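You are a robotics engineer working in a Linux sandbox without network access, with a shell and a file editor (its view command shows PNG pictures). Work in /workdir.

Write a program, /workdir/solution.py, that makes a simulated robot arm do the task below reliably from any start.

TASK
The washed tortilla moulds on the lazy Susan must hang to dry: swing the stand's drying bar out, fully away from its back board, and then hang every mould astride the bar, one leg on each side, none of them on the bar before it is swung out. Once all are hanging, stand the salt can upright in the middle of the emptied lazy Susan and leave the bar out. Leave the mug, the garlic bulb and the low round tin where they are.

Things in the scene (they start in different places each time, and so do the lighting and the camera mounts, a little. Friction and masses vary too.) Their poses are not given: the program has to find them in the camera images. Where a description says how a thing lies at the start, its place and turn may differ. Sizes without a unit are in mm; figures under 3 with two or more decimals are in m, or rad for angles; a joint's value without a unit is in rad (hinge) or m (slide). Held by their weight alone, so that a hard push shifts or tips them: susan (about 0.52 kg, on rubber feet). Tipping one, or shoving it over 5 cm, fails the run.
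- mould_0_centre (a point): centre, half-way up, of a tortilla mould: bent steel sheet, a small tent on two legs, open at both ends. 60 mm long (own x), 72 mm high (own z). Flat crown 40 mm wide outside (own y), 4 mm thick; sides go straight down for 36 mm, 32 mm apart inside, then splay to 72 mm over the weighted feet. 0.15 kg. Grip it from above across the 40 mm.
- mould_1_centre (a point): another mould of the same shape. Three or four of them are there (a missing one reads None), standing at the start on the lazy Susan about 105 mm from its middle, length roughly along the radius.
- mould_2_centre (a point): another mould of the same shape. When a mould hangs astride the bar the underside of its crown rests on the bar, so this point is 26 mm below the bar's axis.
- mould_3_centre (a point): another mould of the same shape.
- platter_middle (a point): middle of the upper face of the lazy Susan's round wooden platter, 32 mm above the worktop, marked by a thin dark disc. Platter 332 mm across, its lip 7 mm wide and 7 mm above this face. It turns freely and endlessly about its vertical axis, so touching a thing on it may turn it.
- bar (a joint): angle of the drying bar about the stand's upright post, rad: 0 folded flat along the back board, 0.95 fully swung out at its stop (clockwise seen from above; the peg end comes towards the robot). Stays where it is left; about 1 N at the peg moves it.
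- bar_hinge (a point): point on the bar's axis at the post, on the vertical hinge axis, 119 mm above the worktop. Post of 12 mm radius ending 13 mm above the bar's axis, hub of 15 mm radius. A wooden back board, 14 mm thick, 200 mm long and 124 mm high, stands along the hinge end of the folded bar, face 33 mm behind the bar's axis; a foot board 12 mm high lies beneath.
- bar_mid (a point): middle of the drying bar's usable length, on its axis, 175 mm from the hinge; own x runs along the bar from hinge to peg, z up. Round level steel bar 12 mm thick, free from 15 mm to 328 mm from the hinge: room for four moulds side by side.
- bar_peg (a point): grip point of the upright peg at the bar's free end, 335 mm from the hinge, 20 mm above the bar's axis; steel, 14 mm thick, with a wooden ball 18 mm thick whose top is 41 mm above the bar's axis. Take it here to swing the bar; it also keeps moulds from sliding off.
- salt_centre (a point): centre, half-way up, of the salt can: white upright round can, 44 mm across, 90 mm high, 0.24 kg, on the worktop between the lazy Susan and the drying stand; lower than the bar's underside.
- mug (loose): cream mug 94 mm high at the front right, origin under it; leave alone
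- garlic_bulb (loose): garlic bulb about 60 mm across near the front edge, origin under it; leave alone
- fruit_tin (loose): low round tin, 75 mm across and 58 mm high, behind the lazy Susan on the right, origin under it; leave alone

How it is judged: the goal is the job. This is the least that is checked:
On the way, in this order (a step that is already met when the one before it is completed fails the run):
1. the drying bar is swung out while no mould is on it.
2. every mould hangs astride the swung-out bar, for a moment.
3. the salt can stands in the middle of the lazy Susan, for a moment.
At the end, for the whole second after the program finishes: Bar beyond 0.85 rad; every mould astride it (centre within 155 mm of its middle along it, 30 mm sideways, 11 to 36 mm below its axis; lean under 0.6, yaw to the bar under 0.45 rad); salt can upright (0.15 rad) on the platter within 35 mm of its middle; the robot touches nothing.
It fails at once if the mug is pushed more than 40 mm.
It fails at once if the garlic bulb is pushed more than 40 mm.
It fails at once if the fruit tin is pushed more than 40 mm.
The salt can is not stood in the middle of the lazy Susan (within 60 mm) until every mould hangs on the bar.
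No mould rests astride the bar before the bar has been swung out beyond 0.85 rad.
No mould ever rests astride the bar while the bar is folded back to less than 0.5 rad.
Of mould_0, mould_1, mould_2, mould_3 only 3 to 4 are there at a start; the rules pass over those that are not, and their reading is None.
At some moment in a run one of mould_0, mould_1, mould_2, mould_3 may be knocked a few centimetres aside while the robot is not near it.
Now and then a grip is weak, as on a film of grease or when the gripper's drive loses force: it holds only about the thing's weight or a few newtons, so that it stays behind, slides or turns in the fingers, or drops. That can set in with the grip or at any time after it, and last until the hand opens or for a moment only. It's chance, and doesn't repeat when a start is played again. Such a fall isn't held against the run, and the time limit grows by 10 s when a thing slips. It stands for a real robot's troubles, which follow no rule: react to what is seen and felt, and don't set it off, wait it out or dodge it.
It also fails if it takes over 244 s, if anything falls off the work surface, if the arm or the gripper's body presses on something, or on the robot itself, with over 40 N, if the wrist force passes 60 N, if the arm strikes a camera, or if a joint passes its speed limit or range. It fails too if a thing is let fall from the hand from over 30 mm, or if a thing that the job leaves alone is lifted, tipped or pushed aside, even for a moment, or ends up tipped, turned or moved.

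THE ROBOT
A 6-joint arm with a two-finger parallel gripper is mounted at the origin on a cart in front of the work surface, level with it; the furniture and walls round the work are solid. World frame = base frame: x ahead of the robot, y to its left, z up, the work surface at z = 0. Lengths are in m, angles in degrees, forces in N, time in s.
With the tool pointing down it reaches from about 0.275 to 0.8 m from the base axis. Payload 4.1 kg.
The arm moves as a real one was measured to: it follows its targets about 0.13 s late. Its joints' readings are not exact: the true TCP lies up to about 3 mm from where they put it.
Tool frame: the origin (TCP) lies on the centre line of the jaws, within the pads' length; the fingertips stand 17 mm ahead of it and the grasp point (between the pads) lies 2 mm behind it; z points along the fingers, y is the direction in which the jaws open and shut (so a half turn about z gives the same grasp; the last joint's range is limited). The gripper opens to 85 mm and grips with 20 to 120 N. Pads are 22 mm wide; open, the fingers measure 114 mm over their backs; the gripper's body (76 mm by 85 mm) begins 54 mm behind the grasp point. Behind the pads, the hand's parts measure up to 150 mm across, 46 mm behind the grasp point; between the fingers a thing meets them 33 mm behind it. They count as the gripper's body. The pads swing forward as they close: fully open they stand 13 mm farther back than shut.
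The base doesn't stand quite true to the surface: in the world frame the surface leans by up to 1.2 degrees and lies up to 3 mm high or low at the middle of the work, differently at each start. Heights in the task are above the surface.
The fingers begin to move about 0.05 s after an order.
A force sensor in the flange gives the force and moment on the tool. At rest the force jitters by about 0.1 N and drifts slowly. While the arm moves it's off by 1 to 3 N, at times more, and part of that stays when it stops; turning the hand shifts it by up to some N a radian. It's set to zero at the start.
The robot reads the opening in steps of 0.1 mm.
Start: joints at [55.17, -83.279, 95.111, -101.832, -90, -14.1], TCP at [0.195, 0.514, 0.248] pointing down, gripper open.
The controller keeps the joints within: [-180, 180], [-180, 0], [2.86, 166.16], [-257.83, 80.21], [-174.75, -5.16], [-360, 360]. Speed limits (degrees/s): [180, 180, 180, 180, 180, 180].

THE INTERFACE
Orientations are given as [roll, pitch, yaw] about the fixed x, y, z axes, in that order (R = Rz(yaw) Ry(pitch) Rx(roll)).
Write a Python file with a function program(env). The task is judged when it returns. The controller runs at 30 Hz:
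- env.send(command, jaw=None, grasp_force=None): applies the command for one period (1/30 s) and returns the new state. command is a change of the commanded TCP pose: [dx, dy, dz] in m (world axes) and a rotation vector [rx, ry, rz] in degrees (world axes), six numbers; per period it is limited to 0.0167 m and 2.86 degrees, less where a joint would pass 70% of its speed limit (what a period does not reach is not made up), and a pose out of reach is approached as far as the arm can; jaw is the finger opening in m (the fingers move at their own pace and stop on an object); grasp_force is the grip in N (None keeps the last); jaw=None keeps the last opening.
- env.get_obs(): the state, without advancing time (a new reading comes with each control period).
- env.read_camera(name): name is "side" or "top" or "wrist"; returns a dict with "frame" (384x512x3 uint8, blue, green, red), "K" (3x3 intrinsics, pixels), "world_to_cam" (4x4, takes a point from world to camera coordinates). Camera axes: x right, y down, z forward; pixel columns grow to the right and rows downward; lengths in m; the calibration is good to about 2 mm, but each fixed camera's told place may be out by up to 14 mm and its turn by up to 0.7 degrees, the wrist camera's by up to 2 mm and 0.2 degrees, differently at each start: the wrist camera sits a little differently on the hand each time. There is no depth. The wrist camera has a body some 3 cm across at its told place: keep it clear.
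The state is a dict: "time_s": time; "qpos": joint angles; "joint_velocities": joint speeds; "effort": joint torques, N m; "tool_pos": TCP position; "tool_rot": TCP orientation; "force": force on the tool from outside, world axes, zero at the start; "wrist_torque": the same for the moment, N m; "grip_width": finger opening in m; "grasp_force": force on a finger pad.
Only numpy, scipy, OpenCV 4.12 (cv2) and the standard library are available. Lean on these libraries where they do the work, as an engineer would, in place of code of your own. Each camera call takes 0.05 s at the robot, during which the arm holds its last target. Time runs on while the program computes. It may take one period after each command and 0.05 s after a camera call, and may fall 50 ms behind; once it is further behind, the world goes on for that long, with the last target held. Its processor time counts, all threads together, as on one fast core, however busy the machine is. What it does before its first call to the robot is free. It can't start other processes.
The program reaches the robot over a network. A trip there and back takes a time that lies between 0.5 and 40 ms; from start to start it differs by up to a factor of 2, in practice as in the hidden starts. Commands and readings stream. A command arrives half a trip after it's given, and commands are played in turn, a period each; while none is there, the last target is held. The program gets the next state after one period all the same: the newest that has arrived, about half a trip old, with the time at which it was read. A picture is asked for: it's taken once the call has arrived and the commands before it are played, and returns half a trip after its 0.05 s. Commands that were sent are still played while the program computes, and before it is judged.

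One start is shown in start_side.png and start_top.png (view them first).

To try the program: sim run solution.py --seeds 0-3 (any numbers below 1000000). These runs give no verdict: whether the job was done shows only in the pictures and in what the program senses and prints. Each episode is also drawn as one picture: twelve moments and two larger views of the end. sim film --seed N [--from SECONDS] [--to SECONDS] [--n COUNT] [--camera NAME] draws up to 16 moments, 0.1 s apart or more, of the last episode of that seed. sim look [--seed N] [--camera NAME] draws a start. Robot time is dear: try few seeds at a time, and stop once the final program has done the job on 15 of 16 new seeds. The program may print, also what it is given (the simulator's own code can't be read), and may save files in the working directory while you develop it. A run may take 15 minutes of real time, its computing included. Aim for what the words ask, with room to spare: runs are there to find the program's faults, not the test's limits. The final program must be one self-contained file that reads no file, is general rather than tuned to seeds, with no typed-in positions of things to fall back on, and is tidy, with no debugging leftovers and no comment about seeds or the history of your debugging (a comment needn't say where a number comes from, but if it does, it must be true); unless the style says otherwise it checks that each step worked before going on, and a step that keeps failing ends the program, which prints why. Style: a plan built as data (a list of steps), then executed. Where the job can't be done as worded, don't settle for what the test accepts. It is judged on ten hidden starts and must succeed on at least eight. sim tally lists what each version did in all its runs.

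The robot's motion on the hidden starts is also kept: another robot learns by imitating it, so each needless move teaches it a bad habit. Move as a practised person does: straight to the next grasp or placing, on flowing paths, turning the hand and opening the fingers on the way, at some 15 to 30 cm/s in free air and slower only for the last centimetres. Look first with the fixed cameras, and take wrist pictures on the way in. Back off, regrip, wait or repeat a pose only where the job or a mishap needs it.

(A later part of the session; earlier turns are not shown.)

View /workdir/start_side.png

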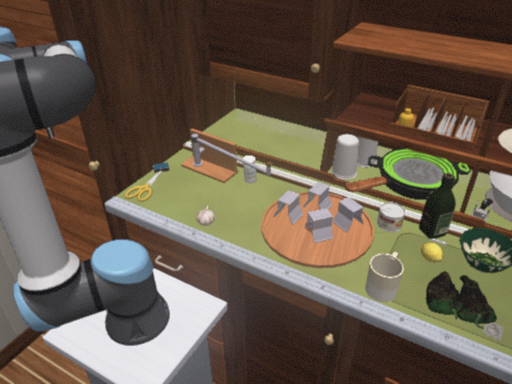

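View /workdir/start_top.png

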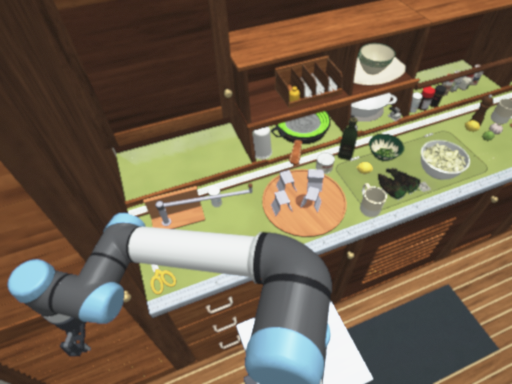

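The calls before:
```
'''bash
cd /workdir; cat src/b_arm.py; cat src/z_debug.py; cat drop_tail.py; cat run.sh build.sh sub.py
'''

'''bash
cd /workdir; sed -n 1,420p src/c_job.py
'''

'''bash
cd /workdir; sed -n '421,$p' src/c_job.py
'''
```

```text


# -------------------------------------------------------------------- motion
PERIOD = 1 / 30
CRUISE, CLIMB = 0.27, 0.22  # m/s sideways, and up and down
GENTLE = 0.20  # m/s with the tall salt can, and with the bar
LOWER, LOWER_ZONE = 0.04, 0.022  # m/s and m of the last stretch down with a load
CREEP = 0.014  # m/s where a contact is expected
TURN_RATE = np.radians(78)
SMOOTHING = np.sin(np.pi * (np.arange(12) + 0.5) / 12)  # rounds the corners of every path
HEADROOM = 0.022  # what that rounding can take from the height of a path
GRIP_FORCE, TOUCH_FORCE, BUMP_FORCE = 20.0, 4.0, 30.0
FURNITURE = np.array([0.78, 0.41])  # x of the shelves and y of the cupboard
CUPBOARD_TURN = np.array([0.21, 0.29])  # from here on the hand is past the cupboard's corner


class StepFailed(Exception):
    """A step did not work, and may be tried again."""


def tool_frame(pose):
    """A tool pose is x, y, z, yaw, pitch, roll; with no pitch or roll the tool points down."""
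    angles = pose[5] + np.pi, pose[4], pose[3]
    return transform(Rotation.from_euler("xyz", angles).as_matrix(), pose[:3])


def tool_pose(frame, near_yaw):
    roll, pitch, yaw = Rotation.from_matrix(frame[:3, :3]).as_euler("xyz")
    return np.array([*frame[:3, 3], near_yaw + wrap(yaw - near_yaw), pitch, wrap(roll - np.pi)])


def fingertip(opening):
    return 0.017 - 0.013 * (opening / 0.085) ** 2


def finger_parts(opening):
    """The fingers and their links as the wrist camera sees them, in the tool frame."""
    half, tip = opening / 2, fingertip(opening)
    parts = []
    for side in (-1, 1):
        def slab(depth, inner, outer, z):
            return box((-depth, depth), (side * inner, side * outer), (z,))
        parts += [np.vstack([slab(0.011, half, half + 0.008, tip),
                             slab(0.011, half, half + 0.008, tip - 0.038)]),
                  np.vstack([slab(0.008, half, half + 0.013, tip - 0.012),
                             slab(0.014, half, half + 0.016, tip - 0.036)]),
                  np.vstack([slab(0.014, half, half + 0.030, tip - 0.047),
                             slab(0.016, half * 0.8, half + 0.030, -0.055)])]
    return parts


def hand_parts(opening):
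    """The room taken by the fingers, knuckles, body and camera, in the tool frame."""
    half = opening / 2
    return [box((-0.011, 0.011), (side * half, side * (half + 0.0145)), (-0.03, fingertip(opening)))
            for side in (-1, 1)] + [
        box((-0.02, 0.02), (-half - 0.033, half + 0.033), (-0.06, -0.035)),
        box((-0.038, 0.038), (-0.043, 0.043), (-0.14, -0.056)),
        box((0.06, 0.094), (-0.002, 0.03), (-0.142, -0.108))]


def safe_heights(path, parts, points, margin):
    """For each pose, the lowest TCP height at which the parts stay above the points."""
    heights = np.zeros(len(path))
    for i, pose in enumerate(path):
        near = points[distance(points, pose) < 0.2]
        local = (near - [*pose[:2], 0]) @ turn("z", pose[3])
        tilt = tool_frame(np.r_[0, 0, 0, 0, pose[4:]])
        for corners in parts:
            corners = moved(tilt, corners)
            low, high = corners.min(axis=0), corners.max(axis=0)
            under = np.all((local[:, :2] > low[:2] - margin) & (local[:, :2] < high[:2] + margin), axis=1)
            heights[i] = max(heights[i], local[under, 2].max(initial=0.0) - low[2])
    return heights


def polyline(*poses):
    """Poses 15 mm or 8 degrees apart along straight lines through the given ones."""
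    path = [poses[0]]
    for start, end in zip(poses, poses[1:]):
        count = int(max(distance(start, end) / 0.015, np.abs(end - start)[3:].max() / 0.14)) + 1
        path += list(np.linspace(start, end, count + 1)[1:])
    return np.array(path)


class Arm:
    """Streams smooth motion. A lead point runs along the current path at a steady pace, and
    the arm is sent a moving average of it, so a new path blends into the one before."""

    def __init__(self, env):
        self.env = env
        self.state = env.get_obs()
        self.lead = tool_pose(self.frame, 0.0)
        self.sent = self.lead.copy()
        self.trail = collections.deque([self.sent] * len(SMOOTHING), len(SMOOTHING))
        self.forces = collections.deque([self.state["force"]] * 3, 3)
        self.opening = self.state["grip_width"]
        self.watch = None
        self.still, self.halted = 0, -1.0
        self.last_tick = time.process_time()
        self.follow(polyline(self.lead, self.lead))

    @property
    def frame(self):
        rotation = Rotation.from_euler("xyz", self.state["tool_rot"], degrees=True)
        return transform(rotation.as_matrix(), self.state["tool_pos"])

    @property
    def position(self):
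        return self.state["tool_pos"]

    @property
    def force(self):
        return np.mean(self.forces, axis=0)

    def follow(self, path, floors=None, speed=CRUISE):
        """Go along the path, no lower than the floors, then to the height of its last pose."""
        steps = np.diff(path, axis=0)
        turn_rates = TURN_RATE * np.cos(path[1:, 4]) * np.cos(path[1:, 5])
        lengths = np.maximum(np.linalg.norm(steps[:, :2], axis=1) / speed,
                             np.linalg.norm(steps[:, 3:], axis=1) / turn_rates)
        self.path, self.times, self.clock = path, np.r_[0, np.cumsum(lengths + 1e-6)], 0.0
        self.floors = np.zeros(len(path)) if floors is None else floors
        self.height = path[-1, 2]
        self.slow_down(0.0, 0.0)

    def slow_down(self, creeping, lowering):
        """Set the heights above the path's end below which the hand comes down slowly."""
        self.creeping, self.lowering = creeping, lowering

    def rise_to(self, height):
        """Go straight up from where the lead point is."""
        goal = self.lead.copy()
        goal[2] = max(height, goal[2])
        self.follow(polyline(self.lead, goal))

    def halt(self, give=0.0):
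        """Stay where the arm is now, shifted by `give`, without rounding off."""
        self.lead = tool_pose(self.frame, self.sent[3])
        self.lead[:3] += give
        self.halted = self.state["time_s"]
        self.trail.extend([self.lead.copy()] * len(self.trail))
        self.follow(polyline(self.lead, self.lead))

    def advance(self):
        height = self.height
        if self.clock < self.times[-1]:
            ahead = self.times >= self.times[np.searchsorted(self.times, self.clock, "right") - 1]
            reachable = self.lead[2] + CLIMB * np.maximum(self.times[ahead] - self.clock, PERIOD)
            if np.all(reachable >= self.floors[ahead]):
                self.clock += PERIOD
            height = max(height, self.floors[ahead].max())
        left = self.lead[2] - self.height
        fall = min(CLIMB * PERIOD, max(left - self.lowering, LOWER * PERIOD),
                   max(left - self.creeping, CREEP * PERIOD))
        z = self.lead[2] + np.clip(height - self.lead[2], -fall, CLIMB * PERIOD)
        self.lead = np.array([np.interp(self.clock, self.times, column) for column in self.path.T])
        self.lead[2] = z

    def tick(self):
        """Run one control period."""
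        self.advance()
        self.trail.append(self.lead.copy())
        self.still = self.still + 1 if np.array_equal(self.trail[0], self.lead) else 0
        if self.still == 15 and np.linalg.norm(self.force) < 2 * TOUCH_FORCE:
            self.sent = tool_pose(self.frame, self.sent[3])  # make up for what the controller cut short
        step = np.average(self.trail, axis=0, weights=SMOOTHING) - self.sent
        step /= max(1.0, np.linalg.norm(step[:3]) / 0.016, np.linalg.norm(step[3:]) / 0.048)
        rotation = tool_frame(self.sent + step)[:3, :3] @ tool_frame(self.sent)[:3, :3].T
        self.sent = self.sent + step
        self.state = self.env.send([*step[:3], *Rotation.from_matrix(rotation).as_rotvec(degrees=True)],
                                   jaw=self.opening, grasp_force=GRIP_FORCE)
        self.forces.append(self.state["force"])
        self.last_tick = time.process_time()
        if self.watch:
            self.watch()

    def breathe(self):
        """Keep the commands flowing during a long computation."""
        if time.process_time() - self.last_tick > 0.6 * PERIOD:
            self.tick()

    def until(self, done, limit=12.0):
        """Run until the condition holds; a bump or the time limit fails the step."""
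        deadline = self.state["time_s"] + limit
        while not done():
            force = self.state["force"]
            if np.linalg.norm(force) > BUMP_FORCE and self.state["time_s"] > self.halted + 0.4:
                self.halt(0.003 * force / np.linalg.norm(force))
                raise StepFailed("the hand ran into something")
            if self.state["time_s"] > deadline:
                raise StepFailed("the arm did not get where it was sent")
            self.tick()

    def near(self, tolerance):
        """Whether the hand is this close to the end of its path."""
        return (self.clock >= self.times[-1] and np.abs(self.sent - self.lead)[3:].max() < 0.02
                and np.linalg.norm(self.position - [*self.path[-1, :2], self.height]) < tolerance)

    def wait(self, seconds):
        for _ in range(round(seconds / PERIOD)):
            self.tick()

    def feel(self, direction, creeping):
        """Finish the path, but stop when, once `creeping()`, something pushes back on the
        hand from that direction. Returns whether anything did."""
        self.until(creeping)
        before = self.force @ direction

        def pushed():
            return before - self.state["force"] @ direction > TOUCH_FORCE

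        self.until(lambda: pushed() or self.near(0.001))
        touched = pushed()
        if touched:
            self.halt(-0.0005 * direction)
        return touched


import pickle as _pk, traceback as _tb
_LOG = {'shots': [], 'ticks': [], 'fits': [], 'msgs': []}
_program = program
class _Env:
    def __init__(s, e): s.e = e
    def get_obs(s): return s.e.get_obs()
    def send(s, c, jaw=None, grasp_force=None):
        o = s.e.send(c, jaw=jaw, grasp_force=grasp_force); _LOG['ticks'].append((c, jaw, o))
        if np.linalg.norm(o['force']) > 40 and not _LOG.get('hit'): _LOG['hit'] = 1; _dump()
        return o
    def read_camera(s, n):
        c = s.e.read_camera(n); o = s.e.get_obs(); _LOG['shots'].append(dict(c, name=n, obs=o)); return c
def _now(): return _LOG['ticks'][-1][2]['time_s'] if _LOG['ticks'] else 0
def _say(*a):
    _LOG['msgs'].append('%.2f ' % _now() + ' '.join(str(x) for x in a))
def _kind(t): return {**{id(b): 'mould%d' % i for i, b in enumerate(MOULD_RESTS)}, id(SALT): 'salt', id(SALT_RESTS[1]): 'salt1', id(STAND[0]): 'stand', id(PLATTER): 'platter'}.get(id(t.bodies[0]), 'other')
_fit = View.fit
def _f(s, *a, **k):
    r = _fit(s, *a, **k)
    _LOG['fits'].append((s._i, r, r.outline(s.eye, r.pose)[0], s.projection, s.eye)); return r
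View.fit = _f
_vi = View.__init__
def _v(s, *a): s._i = len(_LOG['shots']) - 1; _vi(s, *a)
View.__init__ = _v
def _fmt(x):
    if isinstance(x, Thing): return '%s%s q%.2f' % (_kind(x), np.round(x.pose, 4), x.quality)
    if isinstance(x, list): return '[' + ', '.join(_fmt(y) for y in x) + ']'
    if isinstance(x, np.ndarray) and x.shape == (4, 4): return str(x[:3, 3])
    return str(x)
def _wrap(cls, n, extra=None, enter=False):
    if not hasattr(cls, n): return
    f = getattr(cls, n)
    def g(s, *a, **k):
        if enter: _say('>>', n)
        try: r = f(s, *a, **k)
        except StepFailed as e: _say('!!', n, repr(e)); raise
        _say(n, '#%d' % (len(_LOG['shots']) - 1), _fmt(r), extra(s) if extra else ''); return r
    setattr(cls, n, g)
for _n in ('find_salt', 'find_garlic', 'find_platter', 'find_stand', 'find_moulds', 'track', 'find_stray', 'sight_mould'): _wrap(Scene, _n)
for _n in ('set_down','check_grip'): _wrap(Job, _n)
for _n in ('swing_bar', 'clear_salt', 'stand_salt', 'recover', 'stand_up', 'look_for_more', 'search'): _wrap(Job, _n, None, True)
_wrap(Job, 'hang_mould', lambda s: (np.array(s.scene.hung), _fmt(s.scene.loose)), True)
_wrap(Job, 'look_round', lambda s: (s.scene.camera_shift['side'], s.scene.salt_gap()))
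_wrap(Scene, 'track_stand', lambda s: _fmt(s.stand))
_wrap(Scene, 'track_platter', lambda s: _fmt(s.platter))
_wrap(Scene, 'track_load', lambda s: (round(_LOG['fits'][-1][1].pose[5], 3), round(_LOG['fits'][-1][1].quality, 2)))
_wrap(Job, 'take', lambda s: (s.grip[:3, 3], s.arm.state['grip_width'], s.arm.state['grasp_force']))
_wrap(Arm, 'feel', lambda s: (s.position, s.state['force']))
PLAN = [s._replace(action=getattr(Job, s.action.__name__)) for s in PLAN]
_note = Job.note
def _nt(s, t): _say('note', _fmt(t), 'lean %.2f' % t.lean, np.linalg.inv(s.scene.bar_frame())[:3] @ t.frame[:, 3]); _note(s, t)
Job.note = _nt
def program(env):
    np.set_printoptions(precision=4, suppress=True, linewidth=200)
    e = _Env(env)
    try: _program(e)
    except Exception: print(_tb.format_exc())
    for n in ('side', 'top'): e.read_camera(n)
    _dump()
def _dump():
    L = dict(_LOG, fits=[(i, _kind(r), r.pose, r.quality, p[~r.hides(p, eye)], P) for i, r, p, P, eye in _LOG['fits']])
    f = '/workdir/logs/r%d.pkl' % (time.time_ns() // 10**6 % 10**8)
    _pk.dump(L, open(f, 'wb')); print('LOG', f)


# forced mishaps, for testing the recoveries only
import random as _rn
_take = Job.take
_S = {'n': 0, 'arm': None, 'until': -1, 'done': 0}
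def _tk(s, thing, grasp, width):
    salt = thing is s.scene.salt; tipped = thing.lean > TIPPED
    _take(s, thing, grasp, width); _S['n'] += 1
    _S['job'] = s; _S['go'] = not tipped and _S['done'] < MAXDROPS and (salt == SALTDROP); _S['u'] = _rn.uniform(*WHERE); _S['p0'] = grasp
Job.take = _tk
_send = _Env.send
def _sd(s, c, jaw=None, grasp_force=None):
    j = _S.get('job')
    if j and j.held and _S['go']:
        a = j.arm; tot = distance(_S['p0'], a.path[-1])
        if tot > 0.1 and distance(a.position, _S['p0']) > _S['u'] * tot:
            _S['go'] = False; _S['done'] += 1; _S['until'] = _now() + 0.25; _say('FORCED DROP', round(_S['u'], 2), a.position)
    if _now() < _S['until']: jaw = 0.052
    return _send(s, c, jaw, grasp_force)
_Env.send = _sd
sim run ${2:-dev.py} --seeds $1 | grep -v drawn | sed 's/peaks (forces.*limit)//' | grep -v "printed:" 
cd /workdir; cat src/a_vision.py src/b_arm.py src/c_job.py > solution.py; cat solution.py src/z_debug.py > dev.py; python3 -c "import solution"
def sub(f,*pairs):
    f='/workdir/src/'+f;s=open(f).read()
    for a,b in pairs:
        assert a in s,a
        s=s.replace(a,b)
    open(f,'w').write(s)
```

```text


# --------------------------------------------------------------------- scene
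GOOD = 0.55  # the quality from which a match is believed
HALF_TURN, FULL_TURN = np.arange(12) * np.pi / 12, np.arange(24) * np.pi / 12
HANGING_DROP = MOULD_HEIGHT / 2 - SHEET - BAR_RADIUS  # of a mould's centre below the bar's axis
SLOTS = (0.066, 0.138, 0.210, 0.282)  # places along the bar, from the hinge
STAND_REACHES = (0.008, 0.005, 0.003, 0.002)
UPSIDE_DOWN = transform(turn("x", np.pi), (0, 0, 0))


class Scene:
    """What is known of the things on the worktop, and the ways of looking at them."""

    def __init__(self, env, arm):
        self.env, self.arm = env, arm
        shot = env.read_camera("wrist")
        self.tool_to_camera = shot["world_to_cam"] @ arm.frame
        self.tool_to_pixels = shot["K"] @ self.tool_to_camera[:3]
        self.picture_shape = shot["frame"].shape[:2]
        self.camera_shift = {"side": np.zeros(3), "top": np.zeros(3)}
        self.stand = self.platter = self.salt = self.garlic = None
        self.loose = []  # moulds still to be hung
        self.hung = []  # how far from the hinge the others hang

    # ---- pictures
    @functools.lru_cache
    def finger_mask(self, opening):
        covered = np.zeros(self.picture_shape, np.uint8)
        covered[-4:] = 1
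        for corners in finger_parts(opening):
            paint(covered, self.wrist_pixels(corners), 1)
        return 1 - cv2.dilate(covered, np.ones((5, 5), np.uint8)).astype(np.float32)

    def wrist_pixels(self, points):
        """Where points given in the tool frame are in the wrist picture."""
        image = points @ self.tool_to_pixels[:, :3].T + self.tool_to_pixels[:, 3]
        return (image[:, :2] / np.maximum(image[:, 2:], 0.02)).astype(np.float32)

    def in_sight(self, points):
        """The share of the points that the wrist camera would see now."""
        pixels = self.wrist_pixels(moved(np.linalg.inv(self.arm.frame), points))
        mask = self.finger_mask(round(self.arm.state["grip_width"], 3))
        return cv2.remap(mask, pixels[None], None, cv2.INTER_NEAREST).mean()

    def view(self, camera="wrist"):
        shot = self.env.read_camera(camera)
        opening = self.env.get_obs()["grip_width"]
        self.arm.tick()
        if camera != "wrist":
            shot["world_to_cam"] = shot["world_to_cam"] @ transform(np.eye(3), -self.camera_shift[camera])
        view = View(shot, self.arm.breathe)
        if camera == "wrist":
            view.clear = self.finger_mask(round(opening, 3)).copy()
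        return view

    def view_on_the_way(self, points, within):
        """A wrist picture, as soon as the hand is near the end of its path and sees the points."""
        arm = self.arm
        arm.until(lambda: distance(arm.position, arm.path[-1]) < within
                  and self.in_sight(points) > 0.85 or arm.near(0.02))
        return self.view()

    # ---- finding things in a fixed camera's picture
    def find(self, finder, view, name):
        """Apply the finder to the view, and failing that to the top camera's."""
        thing = finder(view) or finder(self.view("top"))
        if thing is None:
            raise StepFailed(f"the {name} is not to be seen")
        return thing

    def find_stand(self, view):
        seeds = [Thing(STAND[:1], (x, y + 0.05, BAR_HEIGHT), -np.pi / 2)
                 for x, y, _ in view.blobs(WOOD, 0.02, 0.012) if x > 0.45 and y > 0.0]
        guesses = [view.scan(seed, 0.1, cell=0.006)[0] for seed in seeds]
        for _, guess in sorted(guesses, key=lambda scored: -scored[0]):
            guess = view.scan(guess, 0.02, np.arange(-0.24, 0.25, 0.08), cell=0.003)[0][1]
            guess.bodies = STAND
            guess = view.scan(guess, 0.004, swings=np.arange(-0.04, 0.3, 0.04), cell=0.003)[0][1]
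            stand = view.fit(guess, reaches=(0.008, 0.005, 0.003))
            if stand.quality > 0.7:
                return Thing(STAND, (*stand.position[:2], BAR_HEIGHT), stand.yaw, stand.pose[6])
        return None

    def find_platter(self, view):
        seeds = [p for p in view.blobs(WOOD, 0.03, PLATTER_TOP)
                 if p[1] < self.stand.position[1] - 0.2 and p[0] < 0.66]
        for seed in ([np.mean(seeds, axis=0)] if seeds else []) + seeds:
            guess = view.scan(Thing([PLATTER], seed), 0.15, cell=0.006)[0][1]
            platter = view.fit(view.scan(guess, 0.02, cell=0.003)[0][1], reaches=(0.01, 0.005, 0.003))
            if platter.quality > 0.5:
                return Thing([PLATTER], (*platter.position[:2], PLATTER_TOP))
        return None

    def beside_platter(self, points):
        return [p for p in points if p[0] > 0.33 and p[1] > self.platter.position[1]
                and distance(p, self.platter.position) > PLATTER_RADIUS
                and distance(p, self.stand.position) > 0.05]

    def find_salt(self, view):
        seeds = self.beside_platter(view.blobs(STEEL, 0.028, SALT_HEIGHT / 2))
        salt = best([view.match(Thing([SALT], seed), 0.03) for seed in seeds], GOOD)
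        return salt and Thing([SALT], (*salt.position[:2], SALT_HEIGHT / 2))

    def find_garlic(self, view):
        seeds = [p for p in self.beside_platter(view.blobs(NOT_GREEN, 0.03, 0.022)) if p[0] < 0.5]
        guesses = [view.scan(Thing([GARLIC], seed), 0.015)[0] for seed in seeds]
        return max(guesses, key=lambda scored: scored[0], default=(0, None))[1]

    def find_moulds(self, view):
        """The moulds standing on the platter that are not masked in the view; masks them."""
        found, tried = [], []
        middle = self.platter.position
        while True:
            seeds = [p for p in view.blobs(STEEL, 0.02, middle[2] + MOULD_HEIGHT / 2)
                     if distance(p, middle) < PLATTER_RADIUS
                     and all(distance(p, other) > 0.015 for other in tried)]
            if not seeds:
                return found
            tried.append(min(seeds, key=lambda p: distance(p, view.eye)))
            mould = view.match(Thing([MOULD], tried[-1]), 0.04, HALF_TURN, tries=3)
            if (mould.quality > GOOD and view.shows(mould) > 0.4
                    and distance(mould.position, middle) < PLATTER_RADIUS - 0.015):
                view.mask(mould.parts())
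                found.append(mould)

    def find_stray(self, view, rests, near=None):
        """A thing in one of these resting poses, none of those known, wherever it has got to."""
        for thing in self.things():
            if thing is not self.platter and thing is not self.stand:
                view.mask(thing.parts())
        seeds = view.blobs(STEEL, 0.022, 0.05)
        seeds.sort(key=lambda p: distance(p, self.platter.position if near is None else near))
        if near is not None:
            seeds = [p for p in seeds[:4] if distance(p, near) < 0.2]
        matches = []
        for seed in seeds:
            for body in rests:
                for height in self.resting_heights(seed, body):
                    guess = Thing([body], view.locate(view.project(seed), height))
                    guess.loosen(height=0.008, lean=0.12)
                    matches.append(view.match(guess, 0.045, HALF_TURN if body is rests[0] else FULL_TURN,
                                              tries=3, reaches=(0.008, 0.006, 0.004, 0.003, 0.002)))
                    matches[-1].quality *= min(view.shows(matches[-1]) / 0.6, 1.0)
                    if matches[-1].quality > 0.78:
                        return matches[-1]
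        return best(matches, 0.5)

    def resting_heights(self, point, body):
        """The heights at which the body's centre may be near this point."""
        out = distance(point, self.platter.position) - PLATTER_RADIUS
        along, across, _ = moved(np.linalg.inv(self.bar_frame()), point)
        heights = []
        if out < 0.03:
            heights.append(self.platter.position[2] + body.depth)
        if out > -0.05:
            heights.append(self.platter.position[2] - PLATTER_TOP + body.depth)
        if body is MOULD and abs(across) < 0.07 and along < PEG_REACH + 0.05:
            heights.append(self.stand.position[2] - HANGING_DROP)
        return heights

    # ---- following things in the wrist camera's pictures
    def track(self, view, thing, radius=0.02, lean=0.005):
        """The thing as seen near where it was, or None."""
        guess = thing.copy()
        guess.loosen(height=0.002, lean=lean)
        seen = view.match(guess, radius)
        least = 0.35 if thing.bodies[0] is SALT else GOOD  # the can's outline is less crisp
        return seen if seen.quality > least and view.shows(seen) > 0.4 else None

    def track_stand(self, view, radius=0.0):
        """Refine the stand's pose; returns whether the picture showed it."""
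        for mould in self.hung_moulds():
            view.mask(mould.parts(), 3)
        self.stand.loosen(shift=0.0012, height=0.002, yaw=0.002, lean=0.003, swing=0.003)
        guess = view.scan(self.stand, radius, cell=0.003)[0][1] if radius else self.stand
        matches = [view.fit(self.stand, guess, STAND_REACHES)]
        if radius or matches[0].quality < 0.85:
            matches.append(view.fit(self.stand, view.scan(guess, 0.012)[0][1], STAND_REACHES))
        seen = best(matches, GOOD)
        self.stand = seen or self.stand
        return seen is not None

    def track_bar(self, view):
        """As track_stand, allowing for the bar having been pushed back some way."""
        if self.track_stand(view):
            return True
        stand = self.stand.copy()
        stand.loosen(swing=0.1)
        guess = view.scan(stand, 0.003, swings=np.arange(-0.5, 0.05, 0.025), cell=0.003)[0][1]
        seen = view.fit(stand, guess, STAND_REACHES)
        if seen.quality > 0.7:
            self.stand = seen
        return seen.quality > 0.7

    def track_platter(self, view):
        seen = view.fit(view.scan(self.platter, 0.04, cell=0.005)[0][1], reaches=(0.008, 0.005, 0.003))
        if seen.quality > 0.4:
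            self.platter.pose[:2], self.platter.quality = seen.position[:2], seen.quality

    def track_moulds(self, view, but=None):
        """Bring the list of loose moulds up to date."""
        kept, unseen = [], []
        for mould in self.loose:
            share = view.shows(mould)
            seen = mould if mould is but else self.track(view, mould) if share > 0.45 else None
            if seen:
                view.mask(seen.parts())
                kept.append(seen)
            elif share < 0.8 or mould.bodies[0] is not MOULD:
                unseen.append(mould)
        kept += self.find_moulds(view)
        self.loose = kept + [mould for mould in unseen
                             if all(distance(mould.position, k.position) > 0.06 for k in kept)]

    def forget_platter(self, but=None):
        """Forget the moulds on the platter, which is no longer as it was seen."""
        self.loose = [mould for mould in self.loose
                      if mould is but or distance(mould.position, self.platter.position) > PLATTER_RADIUS]

    def sight_mould(self, view, mould):
        """The loose mould as it is now, or else whichever is nearest its place, or None."""
        self.loose.remove(mould)
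        seen = self.track(view, mould, 0.03)
        if seen:
            self.loose.append(seen)
            return seen
        found = self.find_moulds(view)
        if not any(distance(m.position, mould.position) < 0.03 for m in found):
            self.forget_platter()
        if not found:
            found = list(filter(None, [self.find_stray(view, MOULD_RESTS, mould.position)]))
        found = [m for m in found if not self.place_on_bar(m)]
        self.loose = found + [m for m in self.loose
                              if all(distance(m.position, other.position) > 0.06 for other in found)]
        return min(found, key=lambda m: distance(m.position, mould.position), default=None)

    def track_load(self, view, body, grip):
        """The frame, in the tool's, of an upright thing in the fingers, or None; masks it."""
        view = view.within(view.camera @ self.tool_to_camera @ UPSIDE_DOWN)
        frame = UPSIDE_DOWN @ grip
        load = Thing([body], frame[:3, 3])
        load.pose[3:6] = Rotation.from_matrix(frame[:3, :3]).as_euler("zxy")
        load.covariance = np.diag(np.square([0.002, 0.002, 0.008, 0.005, 0.005, 0.06, 0.1]))
        matches = []
        for slide in (-0.003, 0.008, 0.016, 0.026):
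            guess = load.copy()
            guess.pose[2] -= slide
            guess = view.scan(guess, 0.008, cell=0.001)[0][1]
            matches.append(view.fit(load, guess, (0.007, 0.005, 0.003, 0.002), silhouette=True))
            if matches[-1].quality > 0.8:
                break
        seen = best(matches, 0.45)
        view.mask((seen or load).parts(), 3)
        if seen is None:
            return None
        seen.pose[2] -= 0.0025  # a silhouette is wider than the edges, so it seems nearer
        return UPSIDE_DOWN @ seen.frame

    # ---- geometry
    def bar_frame(self, swing=None):
        """Origin at the hinge, x along the bar."""
        pose = self.stand.pose if swing is None else np.r_[self.stand.pose[:6], swing]
        _, rotation, origin = self.stand.placed(pose)[1]
        return transform(rotation, origin)

    def bar_direction(self):
        return self.stand.yaw - self.stand.pose[6]

    def hanging_mould(self, along):
        centre = moved(self.bar_frame(), np.array([along, 0, -HANGING_DROP]))
        return Thing([MOULD], centre, self.bar_direction())

    def hung_moulds(self):
        return [self.hanging_mould(along) for along in self.hung]

    def place_on_bar(self, mould):
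        """How far from the hinge the mould hangs, or None if it does not."""
        frame = np.linalg.inv(self.bar_frame()) @ mould.frame
        along, across, up = frame[:3, 3]
        hangs = (0.03 < along < PEG_REACH and abs(across) < 0.02 and abs(up + HANGING_DROP) < 0.011
                 and frame[2, 2] > np.cos(0.5) and abs(frame[0, 0]) > np.cos(0.35))
        return along if hangs else None

    def salt_gap(self):
        """The room between the salt can and moulds hanging on the swung-out bar."""
        along, across, _ = moved(np.linalg.inv(self.bar_frame(BAR_STOP)), self.salt.position)
        beyond = max(along - SLOTS[-1] - MOULD_LENGTH / 2, 0.0)
        return np.hypot(beyond, max(abs(across) - MOULD_SPAN / 2, 0.0)) - SALT_RADIUS

    def things(self):
        things = [self.stand, self.platter, self.salt, self.garlic, *self.loose, *self.hung_moulds()]
        return [thing for thing in things if thing is not None]

    def obstacles(self, but=None):
        return np.vstack([thing.tops() for thing in self.things() if thing is not but])


def best(matches, least):
    """The match of the highest quality, if that is high enough."""
    return max((m for m in matches if m.quality > least), key=lambda m: m.quality, default=None)


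# ----------------------------------------------------------------------- job
MOULD_OPENING, SALT_OPENING, PEG_OPENING, FULL_OPENING = 0.062, 0.066, 0.046, 0.085
GRIP_DEPTH = 0.017  # of the TCP below the top of what is gripped
LOOK_HEIGHT = 0.20
TIPPED = 0.75  # the lean from which a thing has to be stood up before it is used
MOST_TILT = np.radians(60)
DOWN = np.array([0.0, 0.0, -1.0])


class Job:
    """The steps of the job, and the checks that they are done."""

    def __init__(self, env):
        self.arm = Arm(env)
        self.scene = Scene(env, self.arm)
        self.held, self.grip = None, None  # the body in the hand, and its frame in the tool's
        self.lost = None  # the resting poses of a thing to be looked for, and where it last was
        self.surveyed = False
        self.expected_moulds = 3
        self.stop_direction = None
        self.all_found = False
        self.lift_height = 0.0  # the TCP rises from here before it carries anything sideways
        self.disturbed = False  # whether the moulds have moved since they were looked over
        self.fruitless_looks = 0

    # ---- moving
    def is_clear(self, pose):
        """Whether camera and wrist keep away from the furniture and the robot's own base."""
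        frame = tool_frame(pose)
        camera = (frame @ np.linalg.inv(self.scene.tool_to_camera))[:2, 3]
        wrist = moved(frame, np.array([0, 0, -0.27]))[:2]
        return (np.all(camera < FURNITURE - 0.035) and np.all(wrist < FURNITURE - 0.075)
                and np.linalg.norm(wrist) > 0.28)

    def easiest(self, frames):
        """Of these tool frames, the clear one that takes the least turning, as a pose."""
        yaw = self.arm.lead[3]
        poses = [tool_pose(frame, np.clip(yaw, -1.2, 2.4)) for frame in frames]
        return min(poses, key=lambda pose: (not self.is_clear(pose), abs(pose[3] - yaw)))

    def has_room(self, grasps, thing, opening, margin):
        heights = safe_heights(grasps, hand_parts(opening), self.scene.obstacles(thing), margin)
        return heights < np.array(grasps)[:, 2] - 0.003

    def travel(self, goal, at_least=0.0, creep=0.0, careful=False):
        """Set off for a pose: up, over whatever is in the way, and down."""
        arm = self.arm
        path = polyline(arm.lead, goal)
        parts = hand_parts(arm.state["grip_width"] if self.held else arm.opening)
        if self.held:
            parts.append(moved(self.grip, self.held.corners))
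        floors = safe_heights(path, parts, self.scene.obstacles(), 0.014)
        if self.held:
            floors = np.maximum(floors, goal[2])
            floors[0] = max(floors[0], self.lift_height * (distance(arm.lead, goal) > 0.05))
        floors = np.maximum(floors + HEADROOM, at_least * (distance(path, goal) > 0.02))
        arm.follow(path, floors, GENTLE if self.held in SALT_RESTS else CRUISE)
        if creep or careful:
            arm.slow_down(creep, creep + (0.05 if careful else LOWER_ZONE))

    def hover(self, goal, at_least=0.0):
        """Set off for a pose, but stay above what is there until told to go down."""
        self.travel(goal, at_least)
        self.arm.height = max(self.arm.floors[-1], goal[2] + HEADROOM)

    # ---- handling
    def take(self, thing, grasp, width):
        """Close the fingers on the thing at the end of the path, and watch the grip from then on."""
        arm, scene = self.arm, self.scene
        rests = SALT_RESTS if thing is scene.salt else MOULD_RESTS
        arm.until(lambda: arm.near(0.004))
        if thing is scene.salt:
            scene.salt = None
        else:
            scene.loose.remove(thing)
        self.lost = rests, thing.position
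        arm.opening = 0.0
        widths = collections.deque([FULL_OPENING], 3)

        def closed():
            widths.append(arm.state["grip_width"])
            return np.ptp(widths) < 0.0006 and widths[-1] < width + 0.008

        arm.until(closed, 1.5)
        if widths[-1] < width - 0.006:
            raise StepFailed("the fingers missed their hold")
        self.held, self.lost, self.lift_height = rests[0], None, grasp[2]
        self.grip = np.linalg.inv(tool_frame(grasp)) @ thing.frame
        self.grip[1, 3] = 0.0

        def watch():
            if arm.state["grip_width"] < width - 0.008:
                self.lost = rests, (arm.frame @ self.grip)[:3, 3]
                arm.watch = self.held = None
                raise StepFailed("the load slipped from the fingers")

        arm.watch = watch

    def check_grip(self, view):
        """Allow for the load having slid or turned in the fingers. Returns how far off its
        height may still be."""
        seen = self.scene.track_load(view, self.held, self.grip)
        if seen is None:
            return 0.012
        if abs(seen[2, 3] - self.grip[2, 3]) > 0.003 or abs(seen[0, 2] - self.grip[0, 2]) > 0.07:
            self.grip = seen
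            return 0.004
        self.grip[0, 3] = seen[0, 3]
        return 0.002

    def placing(self, thing, spins=(0, np.pi)):
        """The tool pose that puts the load where this thing is, spun any of these ways."""
        return self.easiest([thing.frame @ transform(turn("z", spin), (0, 0, 0)) @ np.linalg.inv(self.grip)
                             for spin in spins])

    def set_down(self, goal, slack, opening):
        """Lower the load, feel for its support within `slack` of the goal, and let go.
```

```text
        Returns the load's centre."""
        arm = self.arm
        self.travel(goal - [0, 0, slack + 0.006, 0, 0, 0], creep=2 * slack + 0.009)
        arm.feel(DOWN, lambda: arm.position[2] < goal[2] + slack + LOWER_ZONE - 0.005
                 and distance(arm.position, goal) < 0.005)
        centre = (arm.frame @ self.grip)[:3, 3]
        self.lost = SALT_RESTS if self.held is SALT else MOULD_RESTS, centre
        self.let_go(opening)
        return centre

    def let_go(self, opening):
        arm = self.arm
        free = min(arm.state["grip_width"] + 0.008, opening - 0.002)
        arm.watch, arm.opening, self.held = None, opening, None
        arm.until(lambda: arm.state["grip_width"] > free, 2.0)

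    # ---- looking round
    def look_round(self):
        """Find everything with the side camera, and check with the wrist's on the way in."""
        arm, scene = self.arm, self.scene
        view = scene.view("side")
        scene.stand = scene.find(scene.find_stand, view, "drying stand")
        lookout = np.r_[scene.stand.position[:2] - (0.15, 0.11), 0.29, arm.lead[3:]]

        def head_for(goal):
            corner = [np.r_[CUPBOARD_TURN, arm.lead[2:]]] if arm.lead[1] > CUPBOARD_TURN[1] else []
            arm.follow(polyline(arm.lead, *corner, *goal))
            arm.height = lookout[2]

        head_for([lookout, self.peg_pose(scene.stand.pose[6])])
        scene.platter = scene.find(scene.find_platter, view, "lazy Susan")
        scene.salt = scene.find(scene.find_salt, view, "salt can")
        if scene.salt_gap() < 0.02:
            head_for([np.r_[scene.salt.position[:2], lookout[2:]]])
        view.mask(scene.salt.parts())
        scene.garlic = scene.find_garlic(view)
        scene.loose = [Thing([MOULD], m.position, m.yaw) for m in scene.find_moulds(view)]
        self.expected_moulds = np.clip(len(scene.loose), 3, 4)

        arm.until(lambda: arm.position[0] > lookout[0] - 0.09 or arm.near(0.03))
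        landmark = np.array([0.1, 0.0, 0.0])
        believed = moved(scene.bar_frame(), landmark)
        if scene.track_stand(scene.view(), 0.06):
            shift = (moved(scene.bar_frame(), landmark) - believed) * [1, 1, 0]
            scene.camera_shift["side"] += shift
            for thing in scene.things()[1:]:
                thing.pose[:3] += shift
        if scene.salt_gap() < 0.02:
            arm.opening = SALT_OPENING
            self.hover(self.salt_grasp(), LOOK_HEIGHT + 0.03)
            arm.height = LOOK_HEIGHT + 0.03
            view = scene.view_on_the_way(scene.salt.tops(), 0.15)
            scene.salt = scene.track(view, scene.salt, 0.04) or scene.salt
            scene.track_stand(view)
        self.surveyed = True

    def look_at(self, point):
        """A wrist picture from above the point, with the point clear of the fingers."""
        arm = self.arm
        yaws = [arm.lead[3] + spin for spin in (0, 0.8, -0.8, 1.6, -1.6, np.pi)]
        goal = self.easiest([tool_frame(np.r_[point[:2] - 0.025 * heading(yaw)[:2], 0.23, yaw, 0, 0])
                             for yaw in yaws])
        self.travel(goal, goal[2])
        arm.until(lambda: arm.near(0.01))
        return self.scene.view()

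    def search(self, rests, point=None):
        """Look for a thing near the point, then wherever the fixed cameras see one."""
        scene = self.scene
        for camera in (None, "side", "top"):
            if camera:
                stray = scene.find_stray(scene.view(camera), rests)
                point = stray and stray.position
            if point is not None:
                view = self.look_at(point)
                scene.track_bar(view)
                stray = scene.find_stray(view, rests, point)
                if stray and view.shows(stray) < 0.75:
                    stray = scene.find_stray(self.look_at(stray.position), rests, stray.position)
                if stray:
                    return stray
        return None

    def note(self, thing):
        """Enter a thing that has been found."""
        scene = self.scene
        if thing.bodies[0] in SALT_RESTS:
            scene.salt = thing
        elif scene.place_on_bar(thing):
            scene.hung.append(scene.place_on_bar(thing))
        else:
            scene.loose.append(thing)
            self.disturbed = True
        self.lost = None

    def recover(self):
        """After a failure: get clear, and find again what has been lost."""
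        arm = self.arm
        if not self.held:
            arm.opening = max(arm.opening, MOULD_OPENING)
        arm.rise_to(LOOK_HEIGHT + 0.02)
        if self.lost:
            thing = self.search(*self.lost)
            if thing is None:
                raise StepFailed("what was lost cannot be found")
            self.note(thing)
        else:
            arm.until(lambda: arm.near(0.02))

    # ---- the bar
    def peg_pose(self, swing):
        """The ball between the pads, the jaws across the bar, the camera towards the hinge."""
        ball = np.array([PEG_REACH, 0, PEG_TOP - BAR_HEIGHT - BALL_RADIUS])
        yaw = wrap(self.scene.stand.yaw - swing + np.pi)
        return np.r_[moved(self.scene.bar_frame(swing), ball) + 0.003 * DOWN, yaw, 0, 0]

    def swing_bar(self):
        arm, scene = self.arm, self.scene
        self.hover(self.peg_pose(scene.stand.pose[6]), 0.24)
        arm.height += 0.015
        view = scene.view_on_the_way(arm.path[-1, :3] + circle(0.012, 0.0), 0.10)
        arm.opening = PEG_OPENING
        if not (scene.track_bar(view) or scene.track_stand(view, 0.05)):
            raise StepFailed("the peg is not where it was seen")
        start = scene.stand.pose[6]
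        self.travel(self.peg_pose(start))
        if view.shows(scene.salt) > 0.8:
            scene.salt = scene.track(view, scene.salt) or scene.salt
        arm.until(lambda: arm.near(0.012))
        # The pads only cage the ball, so that it can slide along them and nothing is strained.
        arm.opening = 2 * BALL_RADIUS + 0.003
        arm.until(lambda: arm.state["grip_width"] < arm.opening + 0.006 and arm.near(0.004), 2.0)
        slow = max(BAR_STOP - 0.02, start)
        swings = np.r_[np.linspace(start, slow, 30), np.linspace(slow, BAR_STOP + 0.06, 5)[1:]]
        arm.follow(np.array([self.peg_pose(swing) for swing in swings]),
                   speed=np.where(swings[1:] > slow, CREEP, GENTLE))
        push = -scene.bar_frame(BAR_STOP)[:3, 1]
        stopped = arm.feel(push, lambda: (arm.position - self.peg_pose(slow)[:3]) @ push > -0.008)
        outward = arm.position - scene.stand.position
        scene.stand.pose[6] = wrap(scene.stand.yaw - np.arctan2(outward[1], outward[0]))
        scene.stand.loosen(swing=0.01)
        self.let_go(MOULD_OPENING)
        view = scene.view()
        self.head_on()
        seen = scene.track_stand(view)
        if scene.stand.pose[6] < BAR_STOP - 0.05 or not (stopped or seen):
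            raise StepFailed("the bar has not reached its stop")
        self.stop_direction = scene.bar_direction()

    def bar_is_out(self):
        return self.stop_direction is not None and self.scene.bar_direction() < self.stop_direction + 0.03

    # ---- the moulds
    def head_on(self):
        """Set off for the next thing to be picked up."""
        if self.scene.loose:
            self.hover(self.mould_grasp(self.next_mould()), LOOK_HEIGHT)
        elif len(self.scene.hung) >= self.expected_moulds and self.scene.salt.lean < TIPPED:
            self.arm.opening = SALT_OPENING
            self.hover(self.salt_grasp(), LOOK_HEIGHT - 0.02)
        else:
            self.arm.rise_to(LOOK_HEIGHT)

    def mould_grasp(self, mould):
        """Across the crown, from above or, if the mould is propped on something, at its lean."""
        frame = mould.frame
        if not 0.1 < mould.lean < TIPPED:
            frame = transform(turn("z", np.arctan2(frame[1, 0], frame[0, 0])), mould.position)
        grip = (0, 0, MOULD_HEIGHT / 2 - GRIP_DEPTH)
        return self.easiest([frame @ transform(turn("z", spin), grip) @ UPSIDE_DOWN for spin in (0, np.pi)])

    def next_mould(self):
        """The loose mould that is quickest to reach, of those standing with room for the fingers."""
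        def cost(mould):
            grasp, lead = self.mould_grasp(mould), self.arm.lead
            effort = distance(grasp, lead) / CRUISE + 0.3 * abs(grasp[3] - lead[3])
            return mould.lean > TIPPED, not self.has_room([grasp], mould, MOULD_OPENING, 0.003)[0], effort
        return min(self.scene.loose, key=cost)

    def approach(self, mould):
        """Come over the mould, and follow it until it stays put from one picture to the next,
        for the platter may be turning. Returns it, or another that has come in its place,
        with the first picture."""
        arm, scene = self.arm, self.scene
        self.hover(self.mould_grasp(mould), LOOK_HEIGHT)
        view = first = scene.view_on_the_way(mould.tops(), 0.15)
        for looks in range(30):
            again = arm.state["time_s"] + 0.13
            seen = scene.sight_mould(view, mould)
            if seen is None:
                self.fruitless_looks += 1
                raise StepFailed("the mould is not where it was seen")
            shift = distance(seen.position, mould.position)
            if looks and shift < 0.003:
                return seen, first
            if shift > (0.006 if looks else 0.03):
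                self.disturbed = True
                scene.forget_platter(but=seen)
            mould = seen
            self.hover(self.mould_grasp(mould), LOOK_HEIGHT)
            if self.disturbed:
                arm.height, again = LOOK_HEIGHT - 0.02, again + 0.2
            arm.until(lambda: arm.state["time_s"] > again)
            view = scene.view_on_the_way(mould.tops(), 0.08)
        raise StepFailed("the platter keeps turning")

    def pick_mould(self, mould, view):
        arm, scene = self.arm, self.scene
        grasp = self.mould_grasp(mould)
        if mould.lean > 0.2:
            arm.opening = FULL_OPENING
        elif not self.has_room([grasp], mould, MOULD_OPENING, 0.003)[0]:
            arm.opening, self.disturbed = MOULD_WIDTH + 0.01, True
        self.travel(grasp, careful=self.disturbed)
        if mould.lean < 0.1:
            mould.pose[4:6] = 0.0
        if not scene.platter.quality:
            scene.track_platter(view)
        if not self.disturbed:
            scene.platter.pose[2] += (mould.position[2] - MOULD_HEIGHT / 2
                                      - scene.platter.pose[2]) / (len(scene.hung) + 1)
            scene.track_moulds(view, but=mould)
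        self.take(mould, grasp, MOULD_WIDTH)
        if self.disturbed:
            self.lift_height += MOULD_HEIGHT  # its neighbours may be anywhere
        self.disturbed, self.fruitless_looks = False, 0

    def free_slot(self):
        """The next place on the bar, from the hinge outwards."""
        scene = self.scene
        free = [s for s in SLOTS if all(abs(s - taken) > 0.036 for taken in scene.hung)]
        if not free:
            raise StepFailed("there is no room left on the bar")
        if len(free) > max(len(scene.loose) + 1, self.expected_moulds - len(scene.hung)):
            others = [thing.position for thing in (scene.salt, scene.garlic) if thing]
            free.remove(min(free, key=lambda s: distance(others, scene.hanging_mould(s).position).min()))
        pitch = MOULD_LENGTH + 0.007
        low = max([taken + pitch for taken in scene.hung if taken < free[0]], default=0.0)
        high = min([taken - pitch for taken in scene.hung if taken > free[0]], default=SLOTS[-1] + 0.008)
        return scene.hanging_mould((low + high) / 2 if low > high else np.clip(free[0], low, high))

    def see_to_moulds(self):
        """Do the next thing that brings a mould on to the bar."""
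        if not self.held and not self.scene.loose:
            self.look_for_more()
            return
        if not self.held:
            self.arm.opening = MOULD_OPENING
            mould, view = self.approach(self.next_mould())
            if mould.lean > TIPPED:
                self.stand_up(mould)
                return
            self.pick_mould(mould, view)
        self.hang_mould()

    def hang_mould(self):
        arm, scene = self.arm, self.scene
        self.hover(self.placing(self.free_slot()))
        arm.until(lambda: distance(arm.position, arm.path[-1]) < 0.11)
        view = scene.view()
        slack = self.check_grip(view)
        scene.track_bar(view)
        centre = self.set_down(self.placing(self.free_slot()), slack, MOULD_OPENING)

        view = scene.view()
        for other in scene.hung_moulds():
            view.mask(other.parts(), 5)
        _, mould = view.scan(Thing([MOULD], centre, scene.bar_direction()), 0.008)[0]
        if view.agreement(mould) < 0.7 or not scene.place_on_bar(mould):
            raise StepFailed("the mould does not hang where it was put")
        self.note(mould)
        self.head_on()

    def look_for_more(self):
        """Make sure that no mould has been overlooked or has left the platter."""
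        scene = self.scene
        if len(scene.hung) < 4 and self.fruitless_looks < 3:
            scene.loose = [Thing([MOULD], m.position, m.yaw) for m in scene.find_moulds(scene.view("side"))]
        if not scene.loose and len(scene.hung) < self.expected_moulds:
            stray = self.search(MOULD_RESTS)
            if stray:
                self.note(stray)
                return
            if len(scene.hung) < 3:
                raise StepFailed("a mould is missing")
        self.all_found = not scene.loose

    def stand_up(self, thing):
        """Take a lying thing by its upper end and stand it in the middle of the platter."""
        arm, scene = self.arm, self.scene
        is_salt = thing is scene.salt
        up = thing.frame[:3, 2]
        width = 2 * SALT_RADIUS if is_salt else (
            MOULD_LENGTH if abs(thing.frame[2, 0]) < 0.7 else MOULD_WIDTH)
        point = thing.position + 0.023 * up - 0.005 * DOWN
        arm.opening = min(width + 0.024, FULL_OPENING)
        towards_top = np.arctan2(up[1], up[0])
        grasps = [self.easiest([tool_frame(np.r_[point, towards_top + spin, tilt * np.cos(spin), 0])])
                  for tilt in np.radians([42, 30, 15, 0]) for spin in (0, np.pi)]
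        usable = self.has_room(grasps, thing, arm.opening, 0.003) & [self.is_clear(g) for g in grasps]
        grasp = grasps[np.argmax(usable) if usable.any() else -1]
        self.travel(grasp, careful=True)
        self.take(thing, grasp, width)
        # The wrist ends up leaning to the robot's right, where nothing tall stands.
        middle = scene.platter.position
        leftward = np.arctan2(middle[1], middle[0]) + np.pi / 2
        sign = np.cos(grasp[3] - towards_top).round()
        pitch = np.clip(grasp[4] - sign * thing.lean, -MOST_TILT, MOST_TILT)
        goal = self.easiest([tool_frame(np.r_[0, 0, 0, leftward + (np.pi if sign < 0 else 0), pitch, 0])])
        corners = moved(tool_frame(goal) @ self.grip, self.held.corners)
        goal[:3] = middle - np.r_[corners.mean(axis=0)[:2], corners[:, 2].min()]
        self.set_down(goal, 0.006, min(width + 0.024, FULL_OPENING))
        self.recover()

    # ---- the salt can
    def salt_grasp(self):
        """The grasp with room for the hand that takes the least turning."""
        salt = self.scene.salt
        spins = sorted(np.arange(-12, 13) * np.pi / 12, key=abs)
        for margin in (0.012, 0.006, 0.002, -0.02):
            for depth in (GRIP_DEPTH + 0.005, GRIP_DEPTH - 0.005):
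                point = salt.position - (SALT_HEIGHT / 2 - depth) * DOWN
                grasps = [np.r_[point, self.arm.lead[3] + spin, 0, 0] for spin in spins]
                for grasp, room in zip(grasps, self.has_room(grasps, salt, SALT_OPENING, margin)):
                    if room and self.is_clear(grasp):
                        return grasp
                self.arm.breathe()
        raise StepFailed("there is no room for the hand at the salt can")

    def move_salt(self, spot):
        """Stand the salt can on the given point."""
        arm, scene = self.arm, self.scene
        if not self.held:
            arm.opening = SALT_OPENING
            grasp = self.salt_grasp()
            self.hover(grasp, LOOK_HEIGHT - 0.02)
            seen = scene.track(scene.view_on_the_way(scene.salt.tops(), 0.10), scene.salt, 0.04)
            if not seen:
                self.lost, scene.salt = (SALT_RESTS, scene.salt.position), None
                raise StepFailed("the salt can is not where it was seen")
            grasp[:3] += seen.position - scene.salt.position
            scene.salt = Thing([SALT], seen.position, grasp[3])
            self.travel(grasp)
            self.take(scene.salt, grasp, 2 * SALT_RADIUS)
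        standing = Thing([SALT], spot - SALT_HEIGHT / 2 * DOWN, arm.lead[3])
        self.hover(self.placing(standing))
        arm.until(lambda: distance(arm.position, arm.path[-1]) < 0.07 and arm.position[2] > self.lift_height + 0.01)
        slack = self.check_grip(scene.view()) + 0.002
        standing.pose[:3] = self.set_down(self.placing(standing), slack, SALT_OPENING)
        arm.rise_to(arm.position[2] + 0.08)
        arm.until(lambda: arm.position[2] > standing.position[2] + 0.07)
        seen = scene.track(scene.view(), standing)
        if not seen:
            raise StepFailed("the salt can does not stand where it was put")
        self.note(seen)

    def clear_salt(self):
        """Stand the salt can on the nearest free spot on its way to the lazy Susan."""
        scene = self.scene
        height = scene.salt.position[2] - SALT_HEIGHT / 2 if scene.salt else 0.0
        spots = box(np.arange(0.37, 0.65, 0.01), np.arange(-0.1, 0.25, 0.01), (height,))
        along, across, _ = moved(np.linalg.inv(scene.bar_frame()), spots).T
        room = [moved(np.linalg.inv(scene.bar_frame(BAR_STOP)), spots)[:, 1] - 0.10,
                np.hypot(np.maximum(along - PEG_REACH, 0), across) - 0.085,
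                distance(spots, scene.platter.position) - PLATTER_RADIUS - 0.05]
        if scene.garlic:
            room.append(distance(spots, scene.garlic.position) - 0.10)
        start = scene.salt.position if scene.salt else self.arm.position
        cost = distance(spots, start) + 0.5 * distance(spots, scene.platter.position)
        self.move_salt(spots[np.argmin(cost - 10 * np.minimum(np.min(room, axis=0), 0))])

    def salt_is_clear(self):
        salt = self.scene.salt
        return salt is not None and (self.scene.salt_gap() > 0.006 or salt.lean > TIPPED)

    def stand_salt(self):
        salt = self.scene.salt
        if salt and salt.lean > TIPPED:
            self.stand_up(salt)
        else:
            self.move_salt(self.scene.platter.position.copy())

    def salt_is_in_middle(self):
        salt = self.scene.salt
        return (salt is not None and salt.lean < 0.15
                and distance(salt.position, self.scene.platter.position) < 0.02)

    def withdraw(self):
        self.arm.until(lambda: self.arm.near(0.003))


# ---------------------------------------------------------------------- plan
Step = collections.namedtuple("Step", "name action done attempts")

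PLAN = [
    Step("look round", Job.look_round, lambda job: job.surveyed, 3),
    Step("move the salt can out of the bar's way", Job.clear_salt, Job.salt_is_clear, 5),
    Step("swing the bar out", Job.swing_bar, Job.bar_is_out, 4),
    Step("hang the moulds", Job.see_to_moulds, lambda job: job.all_found, 20),
    Step("swing the bar out again", Job.swing_bar, Job.bar_is_out, 3),
    Step("stand the salt can in the middle", Job.stand_salt, Job.salt_is_in_middle, 6),
    Step("withdraw", Job.withdraw, lambda job: job.arm.near(0.003), 2),
]


def execute(job, step):
    """Repeat the step's action until its check holds. Returns why it could not be done, if so."""
    failure = None
    for _ in range(step.attempts):
        try:
            if failure:
                job.recover()
                failure = None
            if step.done(job):
                return None
            step.action(job)
        except StepFailed as error:
            print(f"{job.arm.state['time_s']:.1f} s, {step.name}: {error}")
            failure = error
    return None if not failure and step.done(job) else failure or "it took too many attempts"


def program(env):
    job = Job(env)
    for step in PLAN:
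        failure = execute(job, step)
        if failure:
            print(f"Stopped: could not {step.name}, because {failure}.")
            return
    print(f"Done: {len(job.scene.hung)} moulds hang on the bar and the salt can stands in the middle.")
```

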